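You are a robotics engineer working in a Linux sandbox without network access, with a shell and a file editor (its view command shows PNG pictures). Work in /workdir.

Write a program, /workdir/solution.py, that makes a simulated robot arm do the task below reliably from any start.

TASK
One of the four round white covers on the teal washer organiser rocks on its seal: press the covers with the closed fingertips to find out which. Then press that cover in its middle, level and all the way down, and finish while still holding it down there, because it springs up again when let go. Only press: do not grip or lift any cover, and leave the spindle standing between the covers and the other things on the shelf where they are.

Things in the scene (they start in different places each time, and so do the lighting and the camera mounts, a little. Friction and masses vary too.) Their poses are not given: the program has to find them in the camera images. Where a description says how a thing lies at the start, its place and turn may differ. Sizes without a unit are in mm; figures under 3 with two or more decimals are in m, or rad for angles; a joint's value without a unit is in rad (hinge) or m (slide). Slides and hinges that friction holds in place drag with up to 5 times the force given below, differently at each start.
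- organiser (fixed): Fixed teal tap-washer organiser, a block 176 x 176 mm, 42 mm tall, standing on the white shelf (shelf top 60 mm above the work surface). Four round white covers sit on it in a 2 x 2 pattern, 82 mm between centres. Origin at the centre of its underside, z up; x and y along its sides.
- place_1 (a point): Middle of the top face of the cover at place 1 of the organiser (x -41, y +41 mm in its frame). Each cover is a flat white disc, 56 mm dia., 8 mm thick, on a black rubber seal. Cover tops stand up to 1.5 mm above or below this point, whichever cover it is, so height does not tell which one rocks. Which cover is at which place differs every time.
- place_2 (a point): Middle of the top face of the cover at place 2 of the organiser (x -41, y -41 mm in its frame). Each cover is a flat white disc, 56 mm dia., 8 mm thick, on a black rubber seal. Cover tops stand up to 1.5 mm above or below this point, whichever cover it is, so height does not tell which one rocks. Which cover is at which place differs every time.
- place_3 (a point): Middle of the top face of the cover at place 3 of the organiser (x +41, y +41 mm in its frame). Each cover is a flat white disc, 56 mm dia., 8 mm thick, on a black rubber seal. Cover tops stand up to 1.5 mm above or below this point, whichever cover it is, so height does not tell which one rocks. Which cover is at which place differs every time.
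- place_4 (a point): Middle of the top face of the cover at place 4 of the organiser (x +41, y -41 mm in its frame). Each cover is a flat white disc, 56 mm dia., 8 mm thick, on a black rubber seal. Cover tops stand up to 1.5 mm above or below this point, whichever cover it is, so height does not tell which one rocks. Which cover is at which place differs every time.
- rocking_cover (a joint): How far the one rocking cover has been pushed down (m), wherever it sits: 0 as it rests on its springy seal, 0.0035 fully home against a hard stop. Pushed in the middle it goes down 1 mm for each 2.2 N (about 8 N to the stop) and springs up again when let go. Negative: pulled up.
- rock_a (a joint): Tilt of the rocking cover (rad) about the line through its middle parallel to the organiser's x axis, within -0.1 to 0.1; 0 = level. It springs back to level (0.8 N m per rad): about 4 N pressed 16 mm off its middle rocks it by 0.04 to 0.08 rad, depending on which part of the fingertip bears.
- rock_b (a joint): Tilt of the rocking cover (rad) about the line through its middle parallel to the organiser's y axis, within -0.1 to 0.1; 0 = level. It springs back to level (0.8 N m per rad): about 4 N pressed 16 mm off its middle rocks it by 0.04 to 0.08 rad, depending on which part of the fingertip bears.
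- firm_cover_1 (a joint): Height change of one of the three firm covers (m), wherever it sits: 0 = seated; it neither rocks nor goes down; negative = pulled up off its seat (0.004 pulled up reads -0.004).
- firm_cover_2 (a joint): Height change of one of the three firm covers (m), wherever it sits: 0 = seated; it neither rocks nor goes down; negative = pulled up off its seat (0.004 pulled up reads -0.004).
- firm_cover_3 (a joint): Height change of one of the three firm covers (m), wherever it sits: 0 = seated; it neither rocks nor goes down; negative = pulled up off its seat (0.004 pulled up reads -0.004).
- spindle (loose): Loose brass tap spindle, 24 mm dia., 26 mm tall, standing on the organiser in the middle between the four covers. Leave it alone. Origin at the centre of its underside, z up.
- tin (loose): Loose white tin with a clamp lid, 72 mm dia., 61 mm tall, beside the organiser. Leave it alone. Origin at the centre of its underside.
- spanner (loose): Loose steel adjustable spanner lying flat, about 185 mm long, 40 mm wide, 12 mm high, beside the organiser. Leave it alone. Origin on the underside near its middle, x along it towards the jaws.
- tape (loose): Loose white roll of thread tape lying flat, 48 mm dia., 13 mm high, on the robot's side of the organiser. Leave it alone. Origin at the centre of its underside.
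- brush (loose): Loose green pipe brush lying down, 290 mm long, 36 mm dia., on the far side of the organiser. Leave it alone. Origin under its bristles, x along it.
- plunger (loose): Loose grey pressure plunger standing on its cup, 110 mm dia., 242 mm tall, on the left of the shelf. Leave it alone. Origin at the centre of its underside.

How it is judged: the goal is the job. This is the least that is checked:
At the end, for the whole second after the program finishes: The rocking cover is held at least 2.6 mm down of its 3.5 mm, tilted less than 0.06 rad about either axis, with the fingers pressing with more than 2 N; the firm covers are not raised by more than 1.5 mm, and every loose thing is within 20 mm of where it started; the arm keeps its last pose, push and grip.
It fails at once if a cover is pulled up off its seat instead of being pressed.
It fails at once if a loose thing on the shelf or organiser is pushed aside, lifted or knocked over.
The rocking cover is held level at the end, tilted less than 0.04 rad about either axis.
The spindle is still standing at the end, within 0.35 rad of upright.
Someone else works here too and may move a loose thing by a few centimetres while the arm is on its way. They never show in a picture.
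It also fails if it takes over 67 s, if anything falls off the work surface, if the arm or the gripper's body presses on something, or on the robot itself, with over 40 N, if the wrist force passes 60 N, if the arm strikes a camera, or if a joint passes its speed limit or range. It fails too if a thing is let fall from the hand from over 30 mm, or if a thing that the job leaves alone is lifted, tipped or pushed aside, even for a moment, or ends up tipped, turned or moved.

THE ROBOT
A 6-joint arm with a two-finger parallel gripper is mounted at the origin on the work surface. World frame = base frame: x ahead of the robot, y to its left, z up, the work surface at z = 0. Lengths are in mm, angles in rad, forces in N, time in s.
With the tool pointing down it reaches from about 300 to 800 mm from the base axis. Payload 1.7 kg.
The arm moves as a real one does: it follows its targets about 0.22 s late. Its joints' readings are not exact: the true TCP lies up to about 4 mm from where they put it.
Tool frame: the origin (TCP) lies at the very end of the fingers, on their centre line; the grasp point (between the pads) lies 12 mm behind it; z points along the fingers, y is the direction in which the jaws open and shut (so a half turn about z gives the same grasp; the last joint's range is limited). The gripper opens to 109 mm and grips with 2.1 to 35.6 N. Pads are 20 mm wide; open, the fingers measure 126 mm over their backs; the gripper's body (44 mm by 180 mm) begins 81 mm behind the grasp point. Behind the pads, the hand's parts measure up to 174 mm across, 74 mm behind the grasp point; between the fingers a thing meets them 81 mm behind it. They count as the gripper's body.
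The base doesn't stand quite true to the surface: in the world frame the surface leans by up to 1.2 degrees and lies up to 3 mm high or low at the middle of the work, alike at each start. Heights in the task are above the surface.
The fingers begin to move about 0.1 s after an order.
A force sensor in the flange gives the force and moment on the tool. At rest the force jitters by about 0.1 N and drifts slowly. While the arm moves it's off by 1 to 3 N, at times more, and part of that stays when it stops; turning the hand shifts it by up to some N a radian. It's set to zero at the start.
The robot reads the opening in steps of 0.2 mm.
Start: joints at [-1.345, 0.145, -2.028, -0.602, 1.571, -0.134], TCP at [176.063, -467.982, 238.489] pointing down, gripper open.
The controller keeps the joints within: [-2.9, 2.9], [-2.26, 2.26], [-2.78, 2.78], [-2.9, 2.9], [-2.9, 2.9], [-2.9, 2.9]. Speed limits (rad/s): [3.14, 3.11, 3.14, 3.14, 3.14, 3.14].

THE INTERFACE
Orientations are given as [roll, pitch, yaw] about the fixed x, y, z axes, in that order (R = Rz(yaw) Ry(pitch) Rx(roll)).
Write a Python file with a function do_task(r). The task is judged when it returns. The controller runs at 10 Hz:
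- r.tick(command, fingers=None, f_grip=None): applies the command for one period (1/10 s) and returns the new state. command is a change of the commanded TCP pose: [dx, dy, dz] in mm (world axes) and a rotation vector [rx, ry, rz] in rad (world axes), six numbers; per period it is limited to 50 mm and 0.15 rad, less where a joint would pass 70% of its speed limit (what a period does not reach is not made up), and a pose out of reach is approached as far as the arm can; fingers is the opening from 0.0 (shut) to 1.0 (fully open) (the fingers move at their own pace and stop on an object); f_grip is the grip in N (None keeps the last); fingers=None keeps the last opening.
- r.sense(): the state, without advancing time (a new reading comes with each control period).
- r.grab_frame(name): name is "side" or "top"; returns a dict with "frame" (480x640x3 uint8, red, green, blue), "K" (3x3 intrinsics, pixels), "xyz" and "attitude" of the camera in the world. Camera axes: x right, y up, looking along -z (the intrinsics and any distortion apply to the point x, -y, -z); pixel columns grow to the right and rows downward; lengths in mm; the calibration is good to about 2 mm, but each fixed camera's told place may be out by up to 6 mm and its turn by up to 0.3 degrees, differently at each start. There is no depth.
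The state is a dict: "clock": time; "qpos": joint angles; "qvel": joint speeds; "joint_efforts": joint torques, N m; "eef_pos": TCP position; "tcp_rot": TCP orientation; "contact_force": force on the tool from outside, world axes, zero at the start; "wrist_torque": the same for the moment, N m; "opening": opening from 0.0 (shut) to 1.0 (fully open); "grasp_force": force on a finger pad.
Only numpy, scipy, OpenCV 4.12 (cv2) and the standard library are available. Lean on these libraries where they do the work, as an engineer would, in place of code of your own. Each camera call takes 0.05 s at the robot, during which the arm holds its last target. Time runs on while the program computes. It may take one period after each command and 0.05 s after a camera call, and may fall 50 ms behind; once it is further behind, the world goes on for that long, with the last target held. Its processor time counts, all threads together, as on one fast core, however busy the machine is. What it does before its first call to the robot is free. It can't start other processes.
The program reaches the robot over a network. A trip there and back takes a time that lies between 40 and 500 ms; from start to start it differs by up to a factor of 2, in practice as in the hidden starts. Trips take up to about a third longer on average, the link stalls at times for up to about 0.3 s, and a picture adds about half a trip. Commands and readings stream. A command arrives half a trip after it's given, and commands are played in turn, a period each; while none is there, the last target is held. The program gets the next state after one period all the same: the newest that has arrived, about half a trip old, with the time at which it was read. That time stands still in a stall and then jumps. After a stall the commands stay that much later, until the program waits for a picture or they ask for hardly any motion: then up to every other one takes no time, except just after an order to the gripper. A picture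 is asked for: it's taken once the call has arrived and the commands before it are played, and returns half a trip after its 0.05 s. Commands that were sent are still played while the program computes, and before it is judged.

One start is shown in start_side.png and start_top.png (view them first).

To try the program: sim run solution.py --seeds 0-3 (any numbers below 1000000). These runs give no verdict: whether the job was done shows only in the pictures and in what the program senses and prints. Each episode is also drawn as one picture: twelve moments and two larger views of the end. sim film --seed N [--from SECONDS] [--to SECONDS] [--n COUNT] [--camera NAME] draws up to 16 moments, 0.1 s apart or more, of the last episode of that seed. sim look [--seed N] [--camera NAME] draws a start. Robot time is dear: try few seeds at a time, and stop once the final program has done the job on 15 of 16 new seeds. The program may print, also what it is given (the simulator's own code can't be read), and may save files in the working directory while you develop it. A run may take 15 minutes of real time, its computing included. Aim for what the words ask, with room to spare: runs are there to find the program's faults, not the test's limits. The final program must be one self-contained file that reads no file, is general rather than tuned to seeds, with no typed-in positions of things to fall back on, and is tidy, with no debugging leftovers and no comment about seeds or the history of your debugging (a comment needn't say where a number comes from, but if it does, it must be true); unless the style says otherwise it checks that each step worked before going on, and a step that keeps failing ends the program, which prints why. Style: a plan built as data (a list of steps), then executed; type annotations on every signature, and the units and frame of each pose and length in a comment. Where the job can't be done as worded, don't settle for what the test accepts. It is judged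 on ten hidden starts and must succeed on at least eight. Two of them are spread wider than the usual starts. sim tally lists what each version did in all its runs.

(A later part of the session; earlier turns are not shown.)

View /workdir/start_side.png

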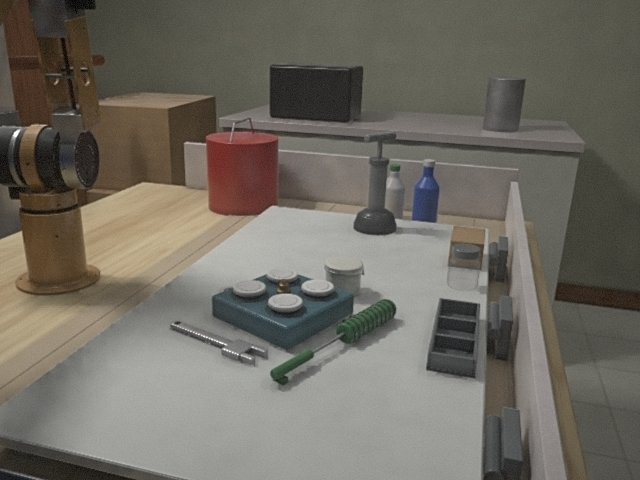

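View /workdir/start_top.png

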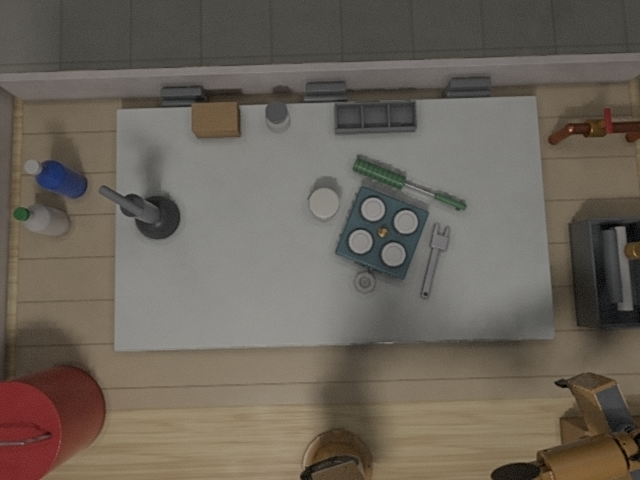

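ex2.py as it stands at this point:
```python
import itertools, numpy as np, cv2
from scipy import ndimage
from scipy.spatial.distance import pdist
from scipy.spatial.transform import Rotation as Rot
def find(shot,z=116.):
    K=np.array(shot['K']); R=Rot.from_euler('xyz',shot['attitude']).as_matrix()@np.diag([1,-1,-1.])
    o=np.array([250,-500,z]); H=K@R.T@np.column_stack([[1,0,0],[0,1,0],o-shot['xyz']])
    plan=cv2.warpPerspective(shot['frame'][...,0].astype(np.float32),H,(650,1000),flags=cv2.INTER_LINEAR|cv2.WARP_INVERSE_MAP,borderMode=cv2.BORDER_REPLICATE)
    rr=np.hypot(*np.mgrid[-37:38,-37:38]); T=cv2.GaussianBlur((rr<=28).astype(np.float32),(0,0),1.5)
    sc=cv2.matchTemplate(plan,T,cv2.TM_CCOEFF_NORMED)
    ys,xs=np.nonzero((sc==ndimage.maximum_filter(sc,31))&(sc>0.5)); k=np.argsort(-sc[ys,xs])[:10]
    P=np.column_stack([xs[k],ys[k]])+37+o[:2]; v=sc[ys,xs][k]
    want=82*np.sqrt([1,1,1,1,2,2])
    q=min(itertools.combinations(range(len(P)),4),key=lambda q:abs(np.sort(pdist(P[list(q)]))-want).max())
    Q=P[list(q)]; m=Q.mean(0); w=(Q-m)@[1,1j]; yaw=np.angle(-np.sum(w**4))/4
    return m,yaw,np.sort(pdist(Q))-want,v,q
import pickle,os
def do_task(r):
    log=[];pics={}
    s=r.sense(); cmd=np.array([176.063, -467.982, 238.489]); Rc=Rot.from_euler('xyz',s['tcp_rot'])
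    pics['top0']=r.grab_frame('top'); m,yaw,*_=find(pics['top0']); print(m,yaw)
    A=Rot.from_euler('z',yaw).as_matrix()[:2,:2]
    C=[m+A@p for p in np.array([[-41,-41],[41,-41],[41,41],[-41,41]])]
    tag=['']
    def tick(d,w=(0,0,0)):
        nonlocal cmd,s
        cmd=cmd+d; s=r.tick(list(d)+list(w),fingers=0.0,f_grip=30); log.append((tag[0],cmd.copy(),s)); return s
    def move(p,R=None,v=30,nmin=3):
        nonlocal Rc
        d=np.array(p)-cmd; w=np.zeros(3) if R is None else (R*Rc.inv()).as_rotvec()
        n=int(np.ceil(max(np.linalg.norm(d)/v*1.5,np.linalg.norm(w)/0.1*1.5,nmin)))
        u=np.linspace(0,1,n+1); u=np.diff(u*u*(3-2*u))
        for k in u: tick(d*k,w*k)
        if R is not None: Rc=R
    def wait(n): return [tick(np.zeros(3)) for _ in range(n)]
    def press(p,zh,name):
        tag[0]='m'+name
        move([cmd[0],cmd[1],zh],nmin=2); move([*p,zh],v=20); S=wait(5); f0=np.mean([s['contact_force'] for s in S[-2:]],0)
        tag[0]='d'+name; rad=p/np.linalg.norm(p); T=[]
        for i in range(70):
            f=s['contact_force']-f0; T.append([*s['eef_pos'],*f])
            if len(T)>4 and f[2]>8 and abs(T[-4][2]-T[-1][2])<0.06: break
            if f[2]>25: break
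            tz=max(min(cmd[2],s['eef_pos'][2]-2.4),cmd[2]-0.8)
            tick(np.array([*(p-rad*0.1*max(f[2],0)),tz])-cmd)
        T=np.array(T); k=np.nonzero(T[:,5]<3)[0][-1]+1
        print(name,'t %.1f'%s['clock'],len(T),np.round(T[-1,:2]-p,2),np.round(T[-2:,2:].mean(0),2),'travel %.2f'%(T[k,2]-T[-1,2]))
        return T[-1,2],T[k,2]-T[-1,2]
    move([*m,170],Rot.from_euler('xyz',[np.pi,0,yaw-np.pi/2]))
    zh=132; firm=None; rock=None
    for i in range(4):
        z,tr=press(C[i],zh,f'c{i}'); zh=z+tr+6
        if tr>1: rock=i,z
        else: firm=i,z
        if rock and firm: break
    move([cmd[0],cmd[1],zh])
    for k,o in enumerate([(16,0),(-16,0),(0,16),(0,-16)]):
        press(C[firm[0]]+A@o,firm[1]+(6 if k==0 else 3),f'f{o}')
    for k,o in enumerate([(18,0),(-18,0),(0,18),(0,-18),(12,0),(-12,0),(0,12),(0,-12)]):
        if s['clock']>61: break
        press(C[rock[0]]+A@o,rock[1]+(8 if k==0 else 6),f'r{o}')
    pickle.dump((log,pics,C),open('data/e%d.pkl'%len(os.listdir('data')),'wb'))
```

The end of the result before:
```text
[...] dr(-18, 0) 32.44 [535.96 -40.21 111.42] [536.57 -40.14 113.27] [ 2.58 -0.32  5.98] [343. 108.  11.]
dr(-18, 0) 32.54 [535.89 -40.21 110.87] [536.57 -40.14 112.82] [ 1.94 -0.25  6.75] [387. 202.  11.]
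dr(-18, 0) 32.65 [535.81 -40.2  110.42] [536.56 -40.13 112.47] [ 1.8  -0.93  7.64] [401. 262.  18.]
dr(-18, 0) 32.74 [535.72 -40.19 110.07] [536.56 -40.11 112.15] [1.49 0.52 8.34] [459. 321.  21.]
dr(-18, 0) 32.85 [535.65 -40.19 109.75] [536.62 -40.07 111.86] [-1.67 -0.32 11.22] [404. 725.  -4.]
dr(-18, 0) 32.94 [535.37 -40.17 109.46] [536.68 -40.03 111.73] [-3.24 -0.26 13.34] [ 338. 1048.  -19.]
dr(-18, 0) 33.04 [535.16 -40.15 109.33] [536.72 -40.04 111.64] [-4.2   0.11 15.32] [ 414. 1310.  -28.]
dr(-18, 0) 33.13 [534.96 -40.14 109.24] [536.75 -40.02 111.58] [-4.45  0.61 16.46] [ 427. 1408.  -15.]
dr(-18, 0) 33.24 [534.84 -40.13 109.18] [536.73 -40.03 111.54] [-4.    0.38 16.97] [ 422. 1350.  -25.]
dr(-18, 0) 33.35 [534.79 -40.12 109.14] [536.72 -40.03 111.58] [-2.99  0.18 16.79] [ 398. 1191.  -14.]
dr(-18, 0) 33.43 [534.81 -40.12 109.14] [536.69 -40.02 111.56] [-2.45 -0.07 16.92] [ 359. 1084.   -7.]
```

```bash
cd /workdir; python3 - <<'E'
s=open('ex2.py').read()
a=s.index("    move([*m,170]")
s=s[:a].replace("-2.4)","-1.6)").replace("range(70)","range(110)")+'''    Z=[]
    for p in [(420,-260),(680,-260),(680,-40),(420,-40)]:
        if Z: move([cmd[0],cmd[1],110]); wait(5)
        move([*p,110 if Z else 200],Rot.from_euler('xyz',[np.pi,0,-np.pi/2])); wait(4); move([*p,85],v=15)
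        z,_=press(np.array(p,float),74,str(p)); Z.append([*p,1,z])
    move([cmd[0],cmd[1],110]); Z=np.array(Z); print(np.linalg.lstsq(Z[:,:3],Z[:,3],rcond=None)[:2])
'''
open('ex3.py','w').write(s)
E
sim run ex3.py --seeds 1; sim run ex3.py --seeds 5
```

View /workdir/pics/film_4_0.png

```text
seed 1: ran (34.28 s)
  peaks (forces smoothed over 0.04 s; joint_speed as a share of its limit): {'wrist_N': 23.89, 'joint_speed': 0.34}
  printed:
    [577.25 177.75] 0.2523640529288299
    (420, -260) t 9.1 48 [-0.04 -0.03] [56.43 -7.8   6.02 16.45] travel 0.09
    (680, -260) t 17.5 46 [ 0.25 -0.13] [57.67 -9.67  4.06 12.47] travel 0.08
    (680, -40) t 24.8 38 [ 0.19 -0.01] [61.11 -7.86  1.88 10.25] travel 0.02
    (420, -40) t 32.6 41 [ 0.01 -0.14] [59.81 -7.81  1.83 14.88] travel 0.03
    (array([4.88924997e-03, 1.55947403e-02, 5.84150660e+01]), array([0.00133405]))
seed 1 drawn, picture: /workdir/pics/film_5_1.png
1 run
seed 5: ran (35.22 s)
  peaks (forces smoothed over 0.04 s; joint_speed as a share of its limit): {'wrist_N': 24.28, 'joint_speed': 0.34}
  printed:
    [532.5 167.5] 0.03656905591354138
    (420, -260) t 9.4 51 [0.13 0.08] [56.44 -8.3   6.75 16.79] travel 0.09
    (680, -260) t 18.0 48 [ 0.14 -0.07] [57.68 -8.85  4.35  9.86] travel 0.03
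    (680, -40) t 25.5 40 [0.15 0.01] [ 61.1  -10.24   1.12  10.31] travel 0.06
    (420, -40) t 33.5 43 [ 0.06 -0.13] [ 59.8  -11.47   1.98  19.64] travel 0.06
    (array([4.85643821e-03, 1.54280421e-02, 5.84006071e+01]), array([0.00125476]))
seed 5 drawn, picture: /workdir/pics/film_6_5.png
1 run
```

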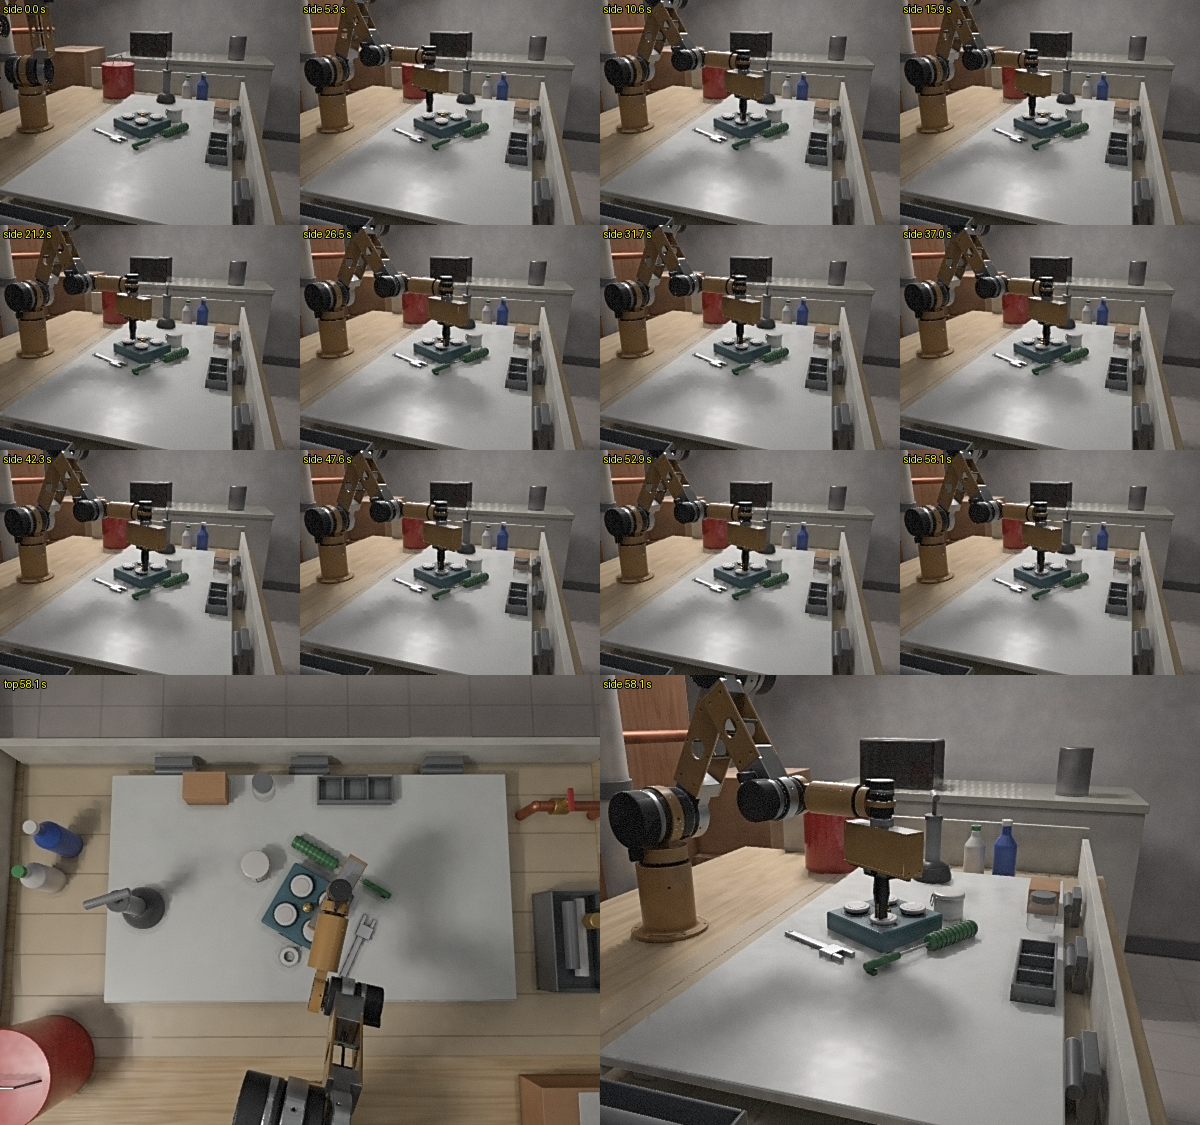

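```bash
cd /workdir; cat > solution.py <<'E'
"""Find the rocking cover on the washer organiser by touch and hold it down, level.

The top camera finds the four covers to within about a centimetre. Each is pressed until one
yields. That one is then rocked at opposite rims: at its tilt limit it lets the fingertips sink
in proportion to their distance from its middle, so the two depths tell where the middle is.
Last, it is pressed home there.

Units: mm, rad, N, s. Positions and forces are in the world (robot base) frame. A "height" is
world z with the lean of the surface taken out, so that it is the same all over a level face.
"""
from __future__ import annotations

import itertools
from dataclasses import dataclass, field
from functools import partial
from typing import Any, Callable

import cv2
import numpy as np
from scipy import ndimage
from scipy.spatial.distance import pdist
from scipy.spatial.transform import Rotation

# The rig, measured by touch.
SURFACE_SLOPE = np.array([0.0049, 0.0155])  # rise of the surface per mm of world x and y
COVER_HEIGHT = 114.4     # mm, nominal height of the cover tops
GIVE_RADIAL = 0.25       # mm/N, give of the arm along its reach
GIVE_ACROSS = 0.12       # mm/N, give across its reach
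GIVE_VERTICAL = 0.22     # mm/N, give upwards
GIVE_COUPLED = 0.17      # mm/N, give outwards under an upward force, and the other way round
TIP_SOFTNESS = 0.02      # mm/N, how far the TCP reading sinks on a rigid face

# The organiser.
COVER_RADIUS = 28.0      # mm
COVER_PITCH = 82.0       # mm between centres
PLACES = COVER_PITCH / 2 * np.array([[-1, -1], [1, -1], [1, 1], [-1, 1]])  # mm, organiser frame
TILT_LIMIT = 0.1         # rad, of the rocking cover
SEARCH_CORNER = np.array([250.0, -500.0])  # mm, world x, y: corner of the region searched
SEARCH_SIZE = (650, 1000)                  # mm along world x and y

# Motion.
TRAVEL_CLEARANCE = 55.0  # mm above the covers on the way in
HOP_CLEARANCE = 26.0     # mm above the covers between two of them; the spindle stands 12 above
RIM_OFFSET = 18.0        # mm from the middle at which the cover is rocked
DESCENT_LEAD = 1.9       # mm the target runs below the TCP; bounds the force on a firm cover
DEPTH_LIMIT = 10.0       # mm below the expected top at which a press counts as a miss
WRIST_LIMIT = 2.6        # rad, the most that is asked of the last joint

# Forces.
TOUCH_FORCE = 2.5        # N, counts as contact
STOP_FORCE = 9.0         # N, just more than takes the rocking cover to its stop
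HOLD_FORCE = 14.0        # N, holds it on the stop
ABORT_FORCE = 35.0       # N
GRIP_FORCE = 30.0        # N, keeps the fingers shut against each other
YIELD_TRAVEL = 0.7       # mm between TOUCH_FORCE and STOP_FORCE; firm covers give under 0.3


class StepFailed(Exception):
    """A step's check did not pass."""


def world_point(xy: np.ndarray, height: float) -> np.ndarray:
    """World position (mm) of the point at world `xy` (mm) and `height` (mm)."""
    return np.append(xy, height + SURFACE_SLOPE @ xy)


def tool_rotation(yaw: float) -> Rotation:
    """World orientation of the tool pointing squarely at the surface, turned by `yaw` (rad)."""
    lean = Rotation.from_rotvec([SURFACE_SLOPE[1], -SURFACE_SLOPE[0], 0.0])
    return lean * Rotation.from_euler("xyz", [np.pi, 0.0, yaw])


def plan_view(shot: dict[str, Any]) -> np.ndarray:
    """Red channel of a picture on the plane of the cover tops, at 1 mm per pixel.

    Columns run along world x and rows along world y, from SEARCH_CORNER.
    """
    camera_axes = Rotation.from_euler("xyz", shot["attitude"]).as_matrix() @ np.diag([1, -1, -1])
    plane = np.column_stack([[1, 0, SURFACE_SLOPE[0]], [0, 1, SURFACE_SLOPE[1]],
                             world_point(SEARCH_CORNER, COVER_HEIGHT) - shot["xyz"]])
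    return cv2.warpPerspective(shot["frame"][..., 0].astype(np.float32),
                               np.asarray(shot["K"]) @ camera_axes.T @ plane, SEARCH_SIZE,
                               flags=cv2.INTER_LINEAR | cv2.WARP_INVERSE_MAP,
                               borderMode=cv2.BORDER_REPLICATE)


def find_organiser(shot: dict[str, Any]) -> tuple[np.ndarray, float]:
    """Centre (world x, y, mm) and turn (rad about world z, within 45 degrees) of the covers."""
    half = int(COVER_RADIUS) + 9  # mm, takes in a dark ring around the white disc
    disc = np.hypot(*np.mgrid[-half:half + 1, -half:half + 1]) <= COVER_RADIUS
    template = cv2.GaussianBlur(disc.astype(np.float32), (0, 0), 1.5)
    score = cv2.matchTemplate(plan_view(shot), template, cv2.TM_CCOEFF_NORMED)
    rows, cols = np.nonzero((score == ndimage.maximum_filter(score, 31)) & (score > 0.6))
    best = np.argsort(-score[rows, cols])[:10]
    discs = np.column_stack([cols[best], rows[best]]) + half + SEARCH_CORNER
    if len(discs) < 4:
        raise StepFailed(f"only {len(discs)} white discs in the picture")

    def misfit(four: np.ndarray) -> float:
        """Largest departure (mm) of four points from the covers' square."""
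        return float(np.abs(np.sort(pdist(four)) - np.sort(pdist(PLACES))).max())

    covers = min(map(np.array, itertools.combinations(discs, 4)), key=misfit)
    if misfit(covers) > 6.0:
        raise StepFailed("no four white discs form the organiser's square")
    centre = covers.mean(axis=0)
    spokes = (covers - centre) @ [1, 1j]
    return centre, float(np.angle(-np.sum(spokes ** 4)) / 4)


@dataclass
class Press:
    """What one press felt."""
    touch_height: float  # mm, where the force passed TOUCH_FORCE
    travel: float        # mm, from there down to where it passed STOP_FORCE


class Arm:
    """The arm with its fingers shut: smooth moves and force-limited presses."""

    def __init__(self, robot: Any) -> None:
        self.robot = robot
        self.state = robot.sense()
        self.target = self.position                 # mm, world: commanded TCP position
        self.yaw = float(self.state["tcp_rot"][2])  # rad, world: commanded turn of the tool
        self.rotation = Rotation.from_euler("xyz", self.state["tcp_rot"])  # commanded, world
        self.force_zero = np.zeros(3)               # N, world: the reading with nothing touched
        self.fresh = True                           # whether the last period brought a new state

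    @property
    def position(self) -> np.ndarray:
        """Measured TCP position (mm, world)."""
        return np.array(self.state["eef_pos"], dtype=float)

    @property
    def height(self) -> float:
        """Measured TCP height (mm)."""
        return float(self.position[2] - SURFACE_SLOPE @ self.position[:2])

    @property
    def force(self) -> np.ndarray:
        """Force on the fingertips (N, world)."""
        return self.state["contact_force"] - self.force_zero

    def step(self, target: np.ndarray, rotation: Rotation | None = None) -> None:
        """Command a TCP position (mm, world), and an orientation (world), for one period."""
        rotation = self.rotation if rotation is None else rotation
        command = np.append(target - self.target, (rotation * self.rotation.inv()).as_rotvec())
        clock = self.state["clock"]
        self.state = self.robot.tick(command.tolist(), fingers=0.0, f_grip=GRIP_FORCE)
        self.fresh = self.state["clock"] > clock
        self.target, self.rotation = np.array(target), rotation

    def glide(self, goal: np.ndarray, speed: float, yaw: float | None = None) -> None:
        """Ease to `goal` (mm, world) and `yaw` (rad, world) at up to `speed` (mm per period)."""
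        start, start_yaw = self.target, self.yaw
        self.yaw = start_yaw if yaw is None else yaw
        periods = 1.5 * max(np.linalg.norm(goal - start) / speed, abs(self.yaw - start_yaw) / 0.11)
        for u in np.linspace(0, 1, max(int(np.ceil(periods)), 2) + 1)[1:]:
            share = u * u * (3 - 2 * u)
            self.step(start + share * (goal - start),
                      tool_rotation(start_yaw + share * (self.yaw - start_yaw)))

    def wait_until(self, reached: Callable[[], bool], what: str) -> None:
        """Hold the target until `reached()`, for 3 s at most."""
        for _ in range(30):
            if reached():
                return
            self.step(self.target)
        raise StepFailed(f"the arm did not {what}")

    def come_to_rest(self) -> None:
        """Wait for the arm to stop in free space and take where it is as the target."""
        self.wait_until(lambda: np.abs(self.state["qvel"]).max() < 0.004, "come to rest")
        self.target = self.position

    def lift(self, height: float, clear_height: float) -> None:
        """Rise straight to `height` (mm); return once the tips are above `clear_height` (mm)."""
        if self.height < clear_height:
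            self.glide(world_point(self.target[:2], height), 14.0)
            self.wait_until(lambda: self.height >= clear_height, "lift off")

    def hover(self, xy: np.ndarray, height: float) -> None:
        """Go across to world `xy` (mm), then to `height` (mm), and zero the force there."""
        goal = world_point(xy, height)
        self.glide(np.append(xy, max(self.target[2], goal[2])), 25.0)
        if self.target[2] > goal[2] + 2.0:
            self.wait_until(lambda: np.linalg.norm(self.position[:2] - xy) < 25.0, "cross over")
            self.glide(goal, 12.0)
        self.wait_until(lambda: np.linalg.norm(self.position - self.target) < 2.5, "arrive")
        readings = []
        for _ in range(3):
            self.step(self.target)
            readings.append(self.state["contact_force"])
        self.force_zero = np.mean(readings, axis=0)

    def check_force(self) -> None:
        """Back off and fail if the fingertips bear far more than any press needs."""
        size = np.linalg.norm(self.force)
        if size > ABORT_FORCE:
            self.step(self.position + [0.0, 0.0, 5.0])
            raise StepFailed(f"unexpected force of {size:.0f} N")

    def press(self, top_height: float) -> Press:
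        """Go down onto a face expected at `top_height` (mm) until it bears STOP_FORCE.

        The target leads the measured TCP by a short distance, which limits the force however
        late the readings are. Under load the arm gives outwards, so the target is drawn in.
        """
        xy = self.target[:2]  # mm, world
        outward = xy / np.linalg.norm(xy)
        lead, load, touch_height = DESCENT_LEAD, 0.0, None  # mm, N, mm
        for _ in range(100):
            self.check_force()
            if self.force[2] < TOUCH_FORCE - 1.0:
                touch_height = None
            elif self.force[2] > TOUCH_FORCE and touch_height is None:
                touch_height = self.height
            if touch_height is not None:
                if self.force[2] > STOP_FORCE:
                    return Press(touch_height, touch_height - self.height)
                load = max(load, self.force[2])
                lead = min(lead + 0.08 * self.fresh, 4.0)
            if self.height < top_height - DEPTH_LIMIT:
                raise StepFailed("no cover under the fingertips")
            z = np.clip(self.position[2] - lead, self.target[2] - 0.8, self.target[2])
            self.step(np.append(xy - outward * GIVE_COUPLED * load, z))
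        raise StepFailed("the press did not meet a stop")

    def bear_down(self, side_force: float, steady_readings: int) -> float:
        """Trim the push to HOLD_FORCE straight down; return the height (mm) of the stop.

        Done when the tips stand still for `steady_readings` readings with the push near
        HOLD_FORCE and less than `side_force` (N) sideways.
        """
        reach = Rotation.from_euler("z", np.arctan2(self.target[1], self.target[0])).as_matrix()
        give = reach @ np.array([[GIVE_RADIAL, 0.0, GIVE_COUPLED],
                                 [0.0, GIVE_ACROSS, 0.0],
                                 [GIVE_COUPLED, 0.0, GIVE_VERTICAL]]) @ reach.T  # mm/N, world
        wanted = np.array([0.0, 0.0, HOLD_FORCE])
        heights, errors = [], []
        for _ in range(60):
            self.check_force()
            if not self.fresh:
                self.step(self.target)
                continue
            heights.append(self.height + TIP_SOFTNESS * self.force[2])
            errors.append(self.force - wanted)
            if len(heights) >= steady_readings:
                recent, error = heights[-steady_readings:], np.array(errors[-steady_readings:])
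                if (np.ptp(recent) < 0.08 and -2.5 < error[:, 2].min() and error[:, 2].max() < 6.0
                        and np.linalg.norm(error[:, :2].mean(axis=0)) < side_force):
                    return float(np.mean(recent))
            self.step(self.target + 0.12 * give @ errors[-1])
        raise StepFailed(f"the push did not settle (force {np.round(self.force, 1)} N)")


@dataclass
class Job:
    """The arm and what has been found out so far."""
    arm: Arm
    covers: np.ndarray | None = None  # mm, world x, y of the four covers as seen
    axes: np.ndarray | None = None    # rows: the organiser's x and y directions in world x, y
    turn: float = 0.0                 # rad, of the organiser about world z
    top_height: float = COVER_HEIGHT  # mm, of the cover last pressed, at rest
    middle: np.ndarray | None = None  # mm, world x, y of the rocking cover's middle
    rim_heights: dict[int, float] = field(default_factory=dict)  # mm, mean stop height per axis


def locate_covers(job: Job) -> None:
    """Find the covers in the top camera's picture."""
    centre, job.turn = find_organiser(job.arm.robot.grab_frame("top"))
    job.axes = Rotation.from_euler("z", job.turn).as_matrix()[:2, :2].T
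    job.covers = centre + PLACES @ job.axes
    print(f"organiser at {np.round(centre)} mm, turned {job.turn:.2f} rad")


def approach(job: Job) -> None:
    """Bring the shut fingers over the first cover, square to the organiser.

    The gripper's long side is kept near world x, away from the tall plunger on the left.
    """
    arm, xy = job.arm, job.covers[0]
    yaw = job.turn - np.pi / 2
    if np.arctan2(xy[1], xy[0]) - yaw > WRIST_LIMIT - 0.2:
        yaw += np.pi
    goal = world_point(xy, COVER_HEIGHT + TRAVEL_CLEARANCE)
    arm.glide(goal, 35.0, yaw)
    arm.wait_until(lambda: np.linalg.norm(arm.position - goal) < 30.0, "get near the organiser")
    arm.come_to_rest()
    if np.linalg.norm(arm.position - goal) > 5.0:
        raise StepFailed("the arm stopped short of the organiser")
    if arm.state["opening"] > 0.03:
        raise StepFailed("the fingers did not shut")


def find_yielding_cover(job: Job) -> None:
    """Press the covers in turn until one gives way."""
    arm = job.arm
    for number, xy in enumerate(job.covers):
        arm.lift(job.top_height + HOP_CLEARANCE, job.top_height + 6.0)
        arm.hover(xy, job.top_height + (9.0 if number == 0 else 6.0))
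        press = arm.press(job.top_height)
        print(f"cover at {np.round(xy)} mm gave {press.travel:.1f} mm")
        job.top_height = press.touch_height
        if press.travel > YIELD_TRAVEL:
            job.top_height += 1.5  # mm that the seal had given when the touch was felt
            job.middle = xy
            return
    raise StepFailed("none of the covers gave way")


def press_rocking_cover(job: Job, xy: np.ndarray) -> Press:
    """Let go of the rocking cover and press it again at world `xy` (mm)."""
    job.arm.lift(job.top_height + 5.0, job.top_height + 1.0)
    job.arm.hover(xy, job.top_height + 4.0)
    press = job.arm.press(job.top_height)
    if press.travel < YIELD_TRAVEL:
        raise StepFailed(f"the cover gave only {press.travel:.1f} mm")
    return press


def rock_to_find_middle(job: Job, axis: int) -> None:
    """Rock the cover both ways along one axis of the organiser and correct its middle."""
    direction = job.axes[axis]
    stops = []  # mm, heights
    for side in (1.0, -1.0):
        press_rocking_cover(job, job.middle + side * RIM_OFFSET * direction)
        stops.append(job.arm.bear_down(side_force=8.0, steady_readings=3))
    shift = (stops[0] - stops[1]) / (2 * TILT_LIMIT)  # mm; the shallower stop is the nearer
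    job.middle = job.middle + np.clip(shift, -14.0, 14.0) * direction
    job.rim_heights[axis] = float(np.mean(stops))
    print(f"rocked along the organiser's {'xy'[axis]}: middle corrected by {shift:+.1f} mm")
    if abs(shift) > 14.0:
        raise StepFailed("the middle is too far off to be sure of")


def press_home(job: Job) -> None:
    """Press the cover in its middle to the stop, and check that it went down level."""
    press = press_rocking_cover(job, job.middle)
    stop = job.arm.bear_down(side_force=2.5, steady_readings=6)
    travel = press.touch_height - job.arm.height
    above_rims = stop - np.mean(list(job.rim_heights.values()))
    print(f"holding with {job.arm.force[2]:.0f} N, {travel:.1f} mm below where the touch was "
          f"felt and {above_rims:.1f} mm above the tilted stops")
    if above_rims < 0.6:
        raise StepFailed("the cover sank as deep as when tilted")


@dataclass(frozen=True)
class Step:
    """One step of the plan; its action raises StepFailed if it did not work."""
    name: str
    action: Callable[[Job], None]
    attempts: int


PLAN = [
    Step("locate the covers", locate_covers, 3),
    Step("approach with shut fingers", approach, 2),
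    Step("find the cover that yields", find_yielding_cover, 2),
    Step("rock it along x", partial(rock_to_find_middle, axis=0), 2),
    Step("rock it along y", partial(rock_to_find_middle, axis=1), 2),
    Step("press it home", press_home, 2),
]


def do_task(r: Any) -> None:
    """Run the plan; a step that keeps failing ends the program."""
    job = Job(Arm(r))
    for step in PLAN:
        for attempt in range(1, step.attempts + 1):
            try:
                step.action(job)
                break
            except StepFailed as reason:
                print(f"'{step.name}' failed (attempt {attempt} of {step.attempts}): {reason}")
        else:
            print(f"stopped: could not {step.name}")
            return
    print("done: the rocking cover is held down")
E
cat > tail.py <<'E'

_do=do_task
def do_task(r):
    import pickle
    log=[];pics={}
    class R:
        def sense(s): return r.sense()
        def grab_frame(s,n):
            pics[n+'0']=r.grab_frame(n); return pics[n+'0']
        def tick(s,c,**k):
            import sys
            st=r.tick(c,**k); f=sys._getframe(2); log.append((f.f_code.co_name,np.array(c),st)); return st
    _do(R())
    t=r.sense()['clock']; z=np.array([[*(s:=r.tick([0]*6))['contact_force'],s['eef_pos'][2]] for _ in range(12)])
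    pics['side1']=r.grab_frame('side'); pics['top1']=r.grab_frame('top')
    key='%d_%d'%tuple(np.round(pics['top0']['xyz'][:2]*10))
    print('DEV end t=%.1f'%t,'hold',z[0].round(1),z[-1].round(1),key)
    pickle.dump((log,pics),open(f'data/r{key}.pkl','wb'))
E
cat solution.py tail.py > dev.py; sim run dev.py --seeds 0-2
```

```text
seed 0: ran (41.73 s)
  peaks (forces smoothed over 0.04 s; joint_speed as a share of its limit): {'wrist_N': 22.81, 'joint_speed': 0.43}
  printed:
    organiser at [537.   6.] mm, turned -0.53 rad
    cover at [481.  -8.] mm gave 0.1 mm
    cover at [552. -50.] mm gave 2.0 mm
    rocked along the organiser's x: middle corrected by -0.3 mm
    rocked along the organiser's y: middle corrected by -7.2 mm
    holding with 14 N, 2.5 mm below where the touch was felt and 1.4 mm above the tilted stops
    done: the rocking cover is held down
    DEV end t=38.8 hold [  3.5  -2.3  13.5 113.1] [  3.5  -2.4  13.8 113.1] 4345_116
seed 1: ran (55.43 s)
  peaks (forces smoothed over 0.04 s; joint_speed as a share of its limit): {'wrist_N': 20.33, 'joint_speed': 0.28}
  printed:
    organiser at [577. 177.] mm, turned 0.26 rad
    cover at [548. 127.] mm gave 0.0 mm
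    cover at [627. 148.] mm gave 0.0 mm
    cover at [606. 227.] mm gave 2.7 mm
    rocked along the organiser's x: middle corrected by +5.2 mm
    rocked along the organiser's y: middle corrected by -14.2 mm
    'rock it along y' failed (attempt 1 of 2): the middle is too far off to be sure of
    rocked along the organiser's y: middle corrected by +1.3 mm
    holding with 14 N, 3.1 mm below where the touch was felt and 1.8 mm above the tilted stops
    done: the rocking cover is held down
    DEV end t=52.6 hold [ -2.2   0.2  14.3 117.3] [ -2.    0.4  14.8 117.3] 4169_218
seed 2: ran (48.14 s)
  peaks (forces smoothed over 0.04 s; joint_speed as a share of its limit): {'wrist_N': 20.93, 'joint_speed': 0.32}
  printed:
    organiser at [572. -70.] mm, turned -0.06 rad
    cover at [ 528. -108.] mm gave 0.0 mm
    cover at [ 610. -113.] mm gave 0.1 mm
    cover at [615. -31.] mm gave 2.5 mm
    rocked along the organiser's x: middle corrected by -7.2 mm
    rocked along the organiser's y: middle corrected by -5.7 mm
    holding with 15 N, 2.9 mm below where the touch was felt and 1.4 mm above the tilted stops
    done: the rocking cover is held down
    DEV end t=45.2 hold [ -2.1  -0.   15.1 112.8] [ -1.3  -0.2  15.  112.8] 4283_387
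seed 0 drawn, picture: /workdir/pics/film_9_0.png
seed 1 drawn, picture: /workdir/pics/film_9_1.png
seed 2 drawn, picture: /workdir/pics/film_9_2.png
3 run
```

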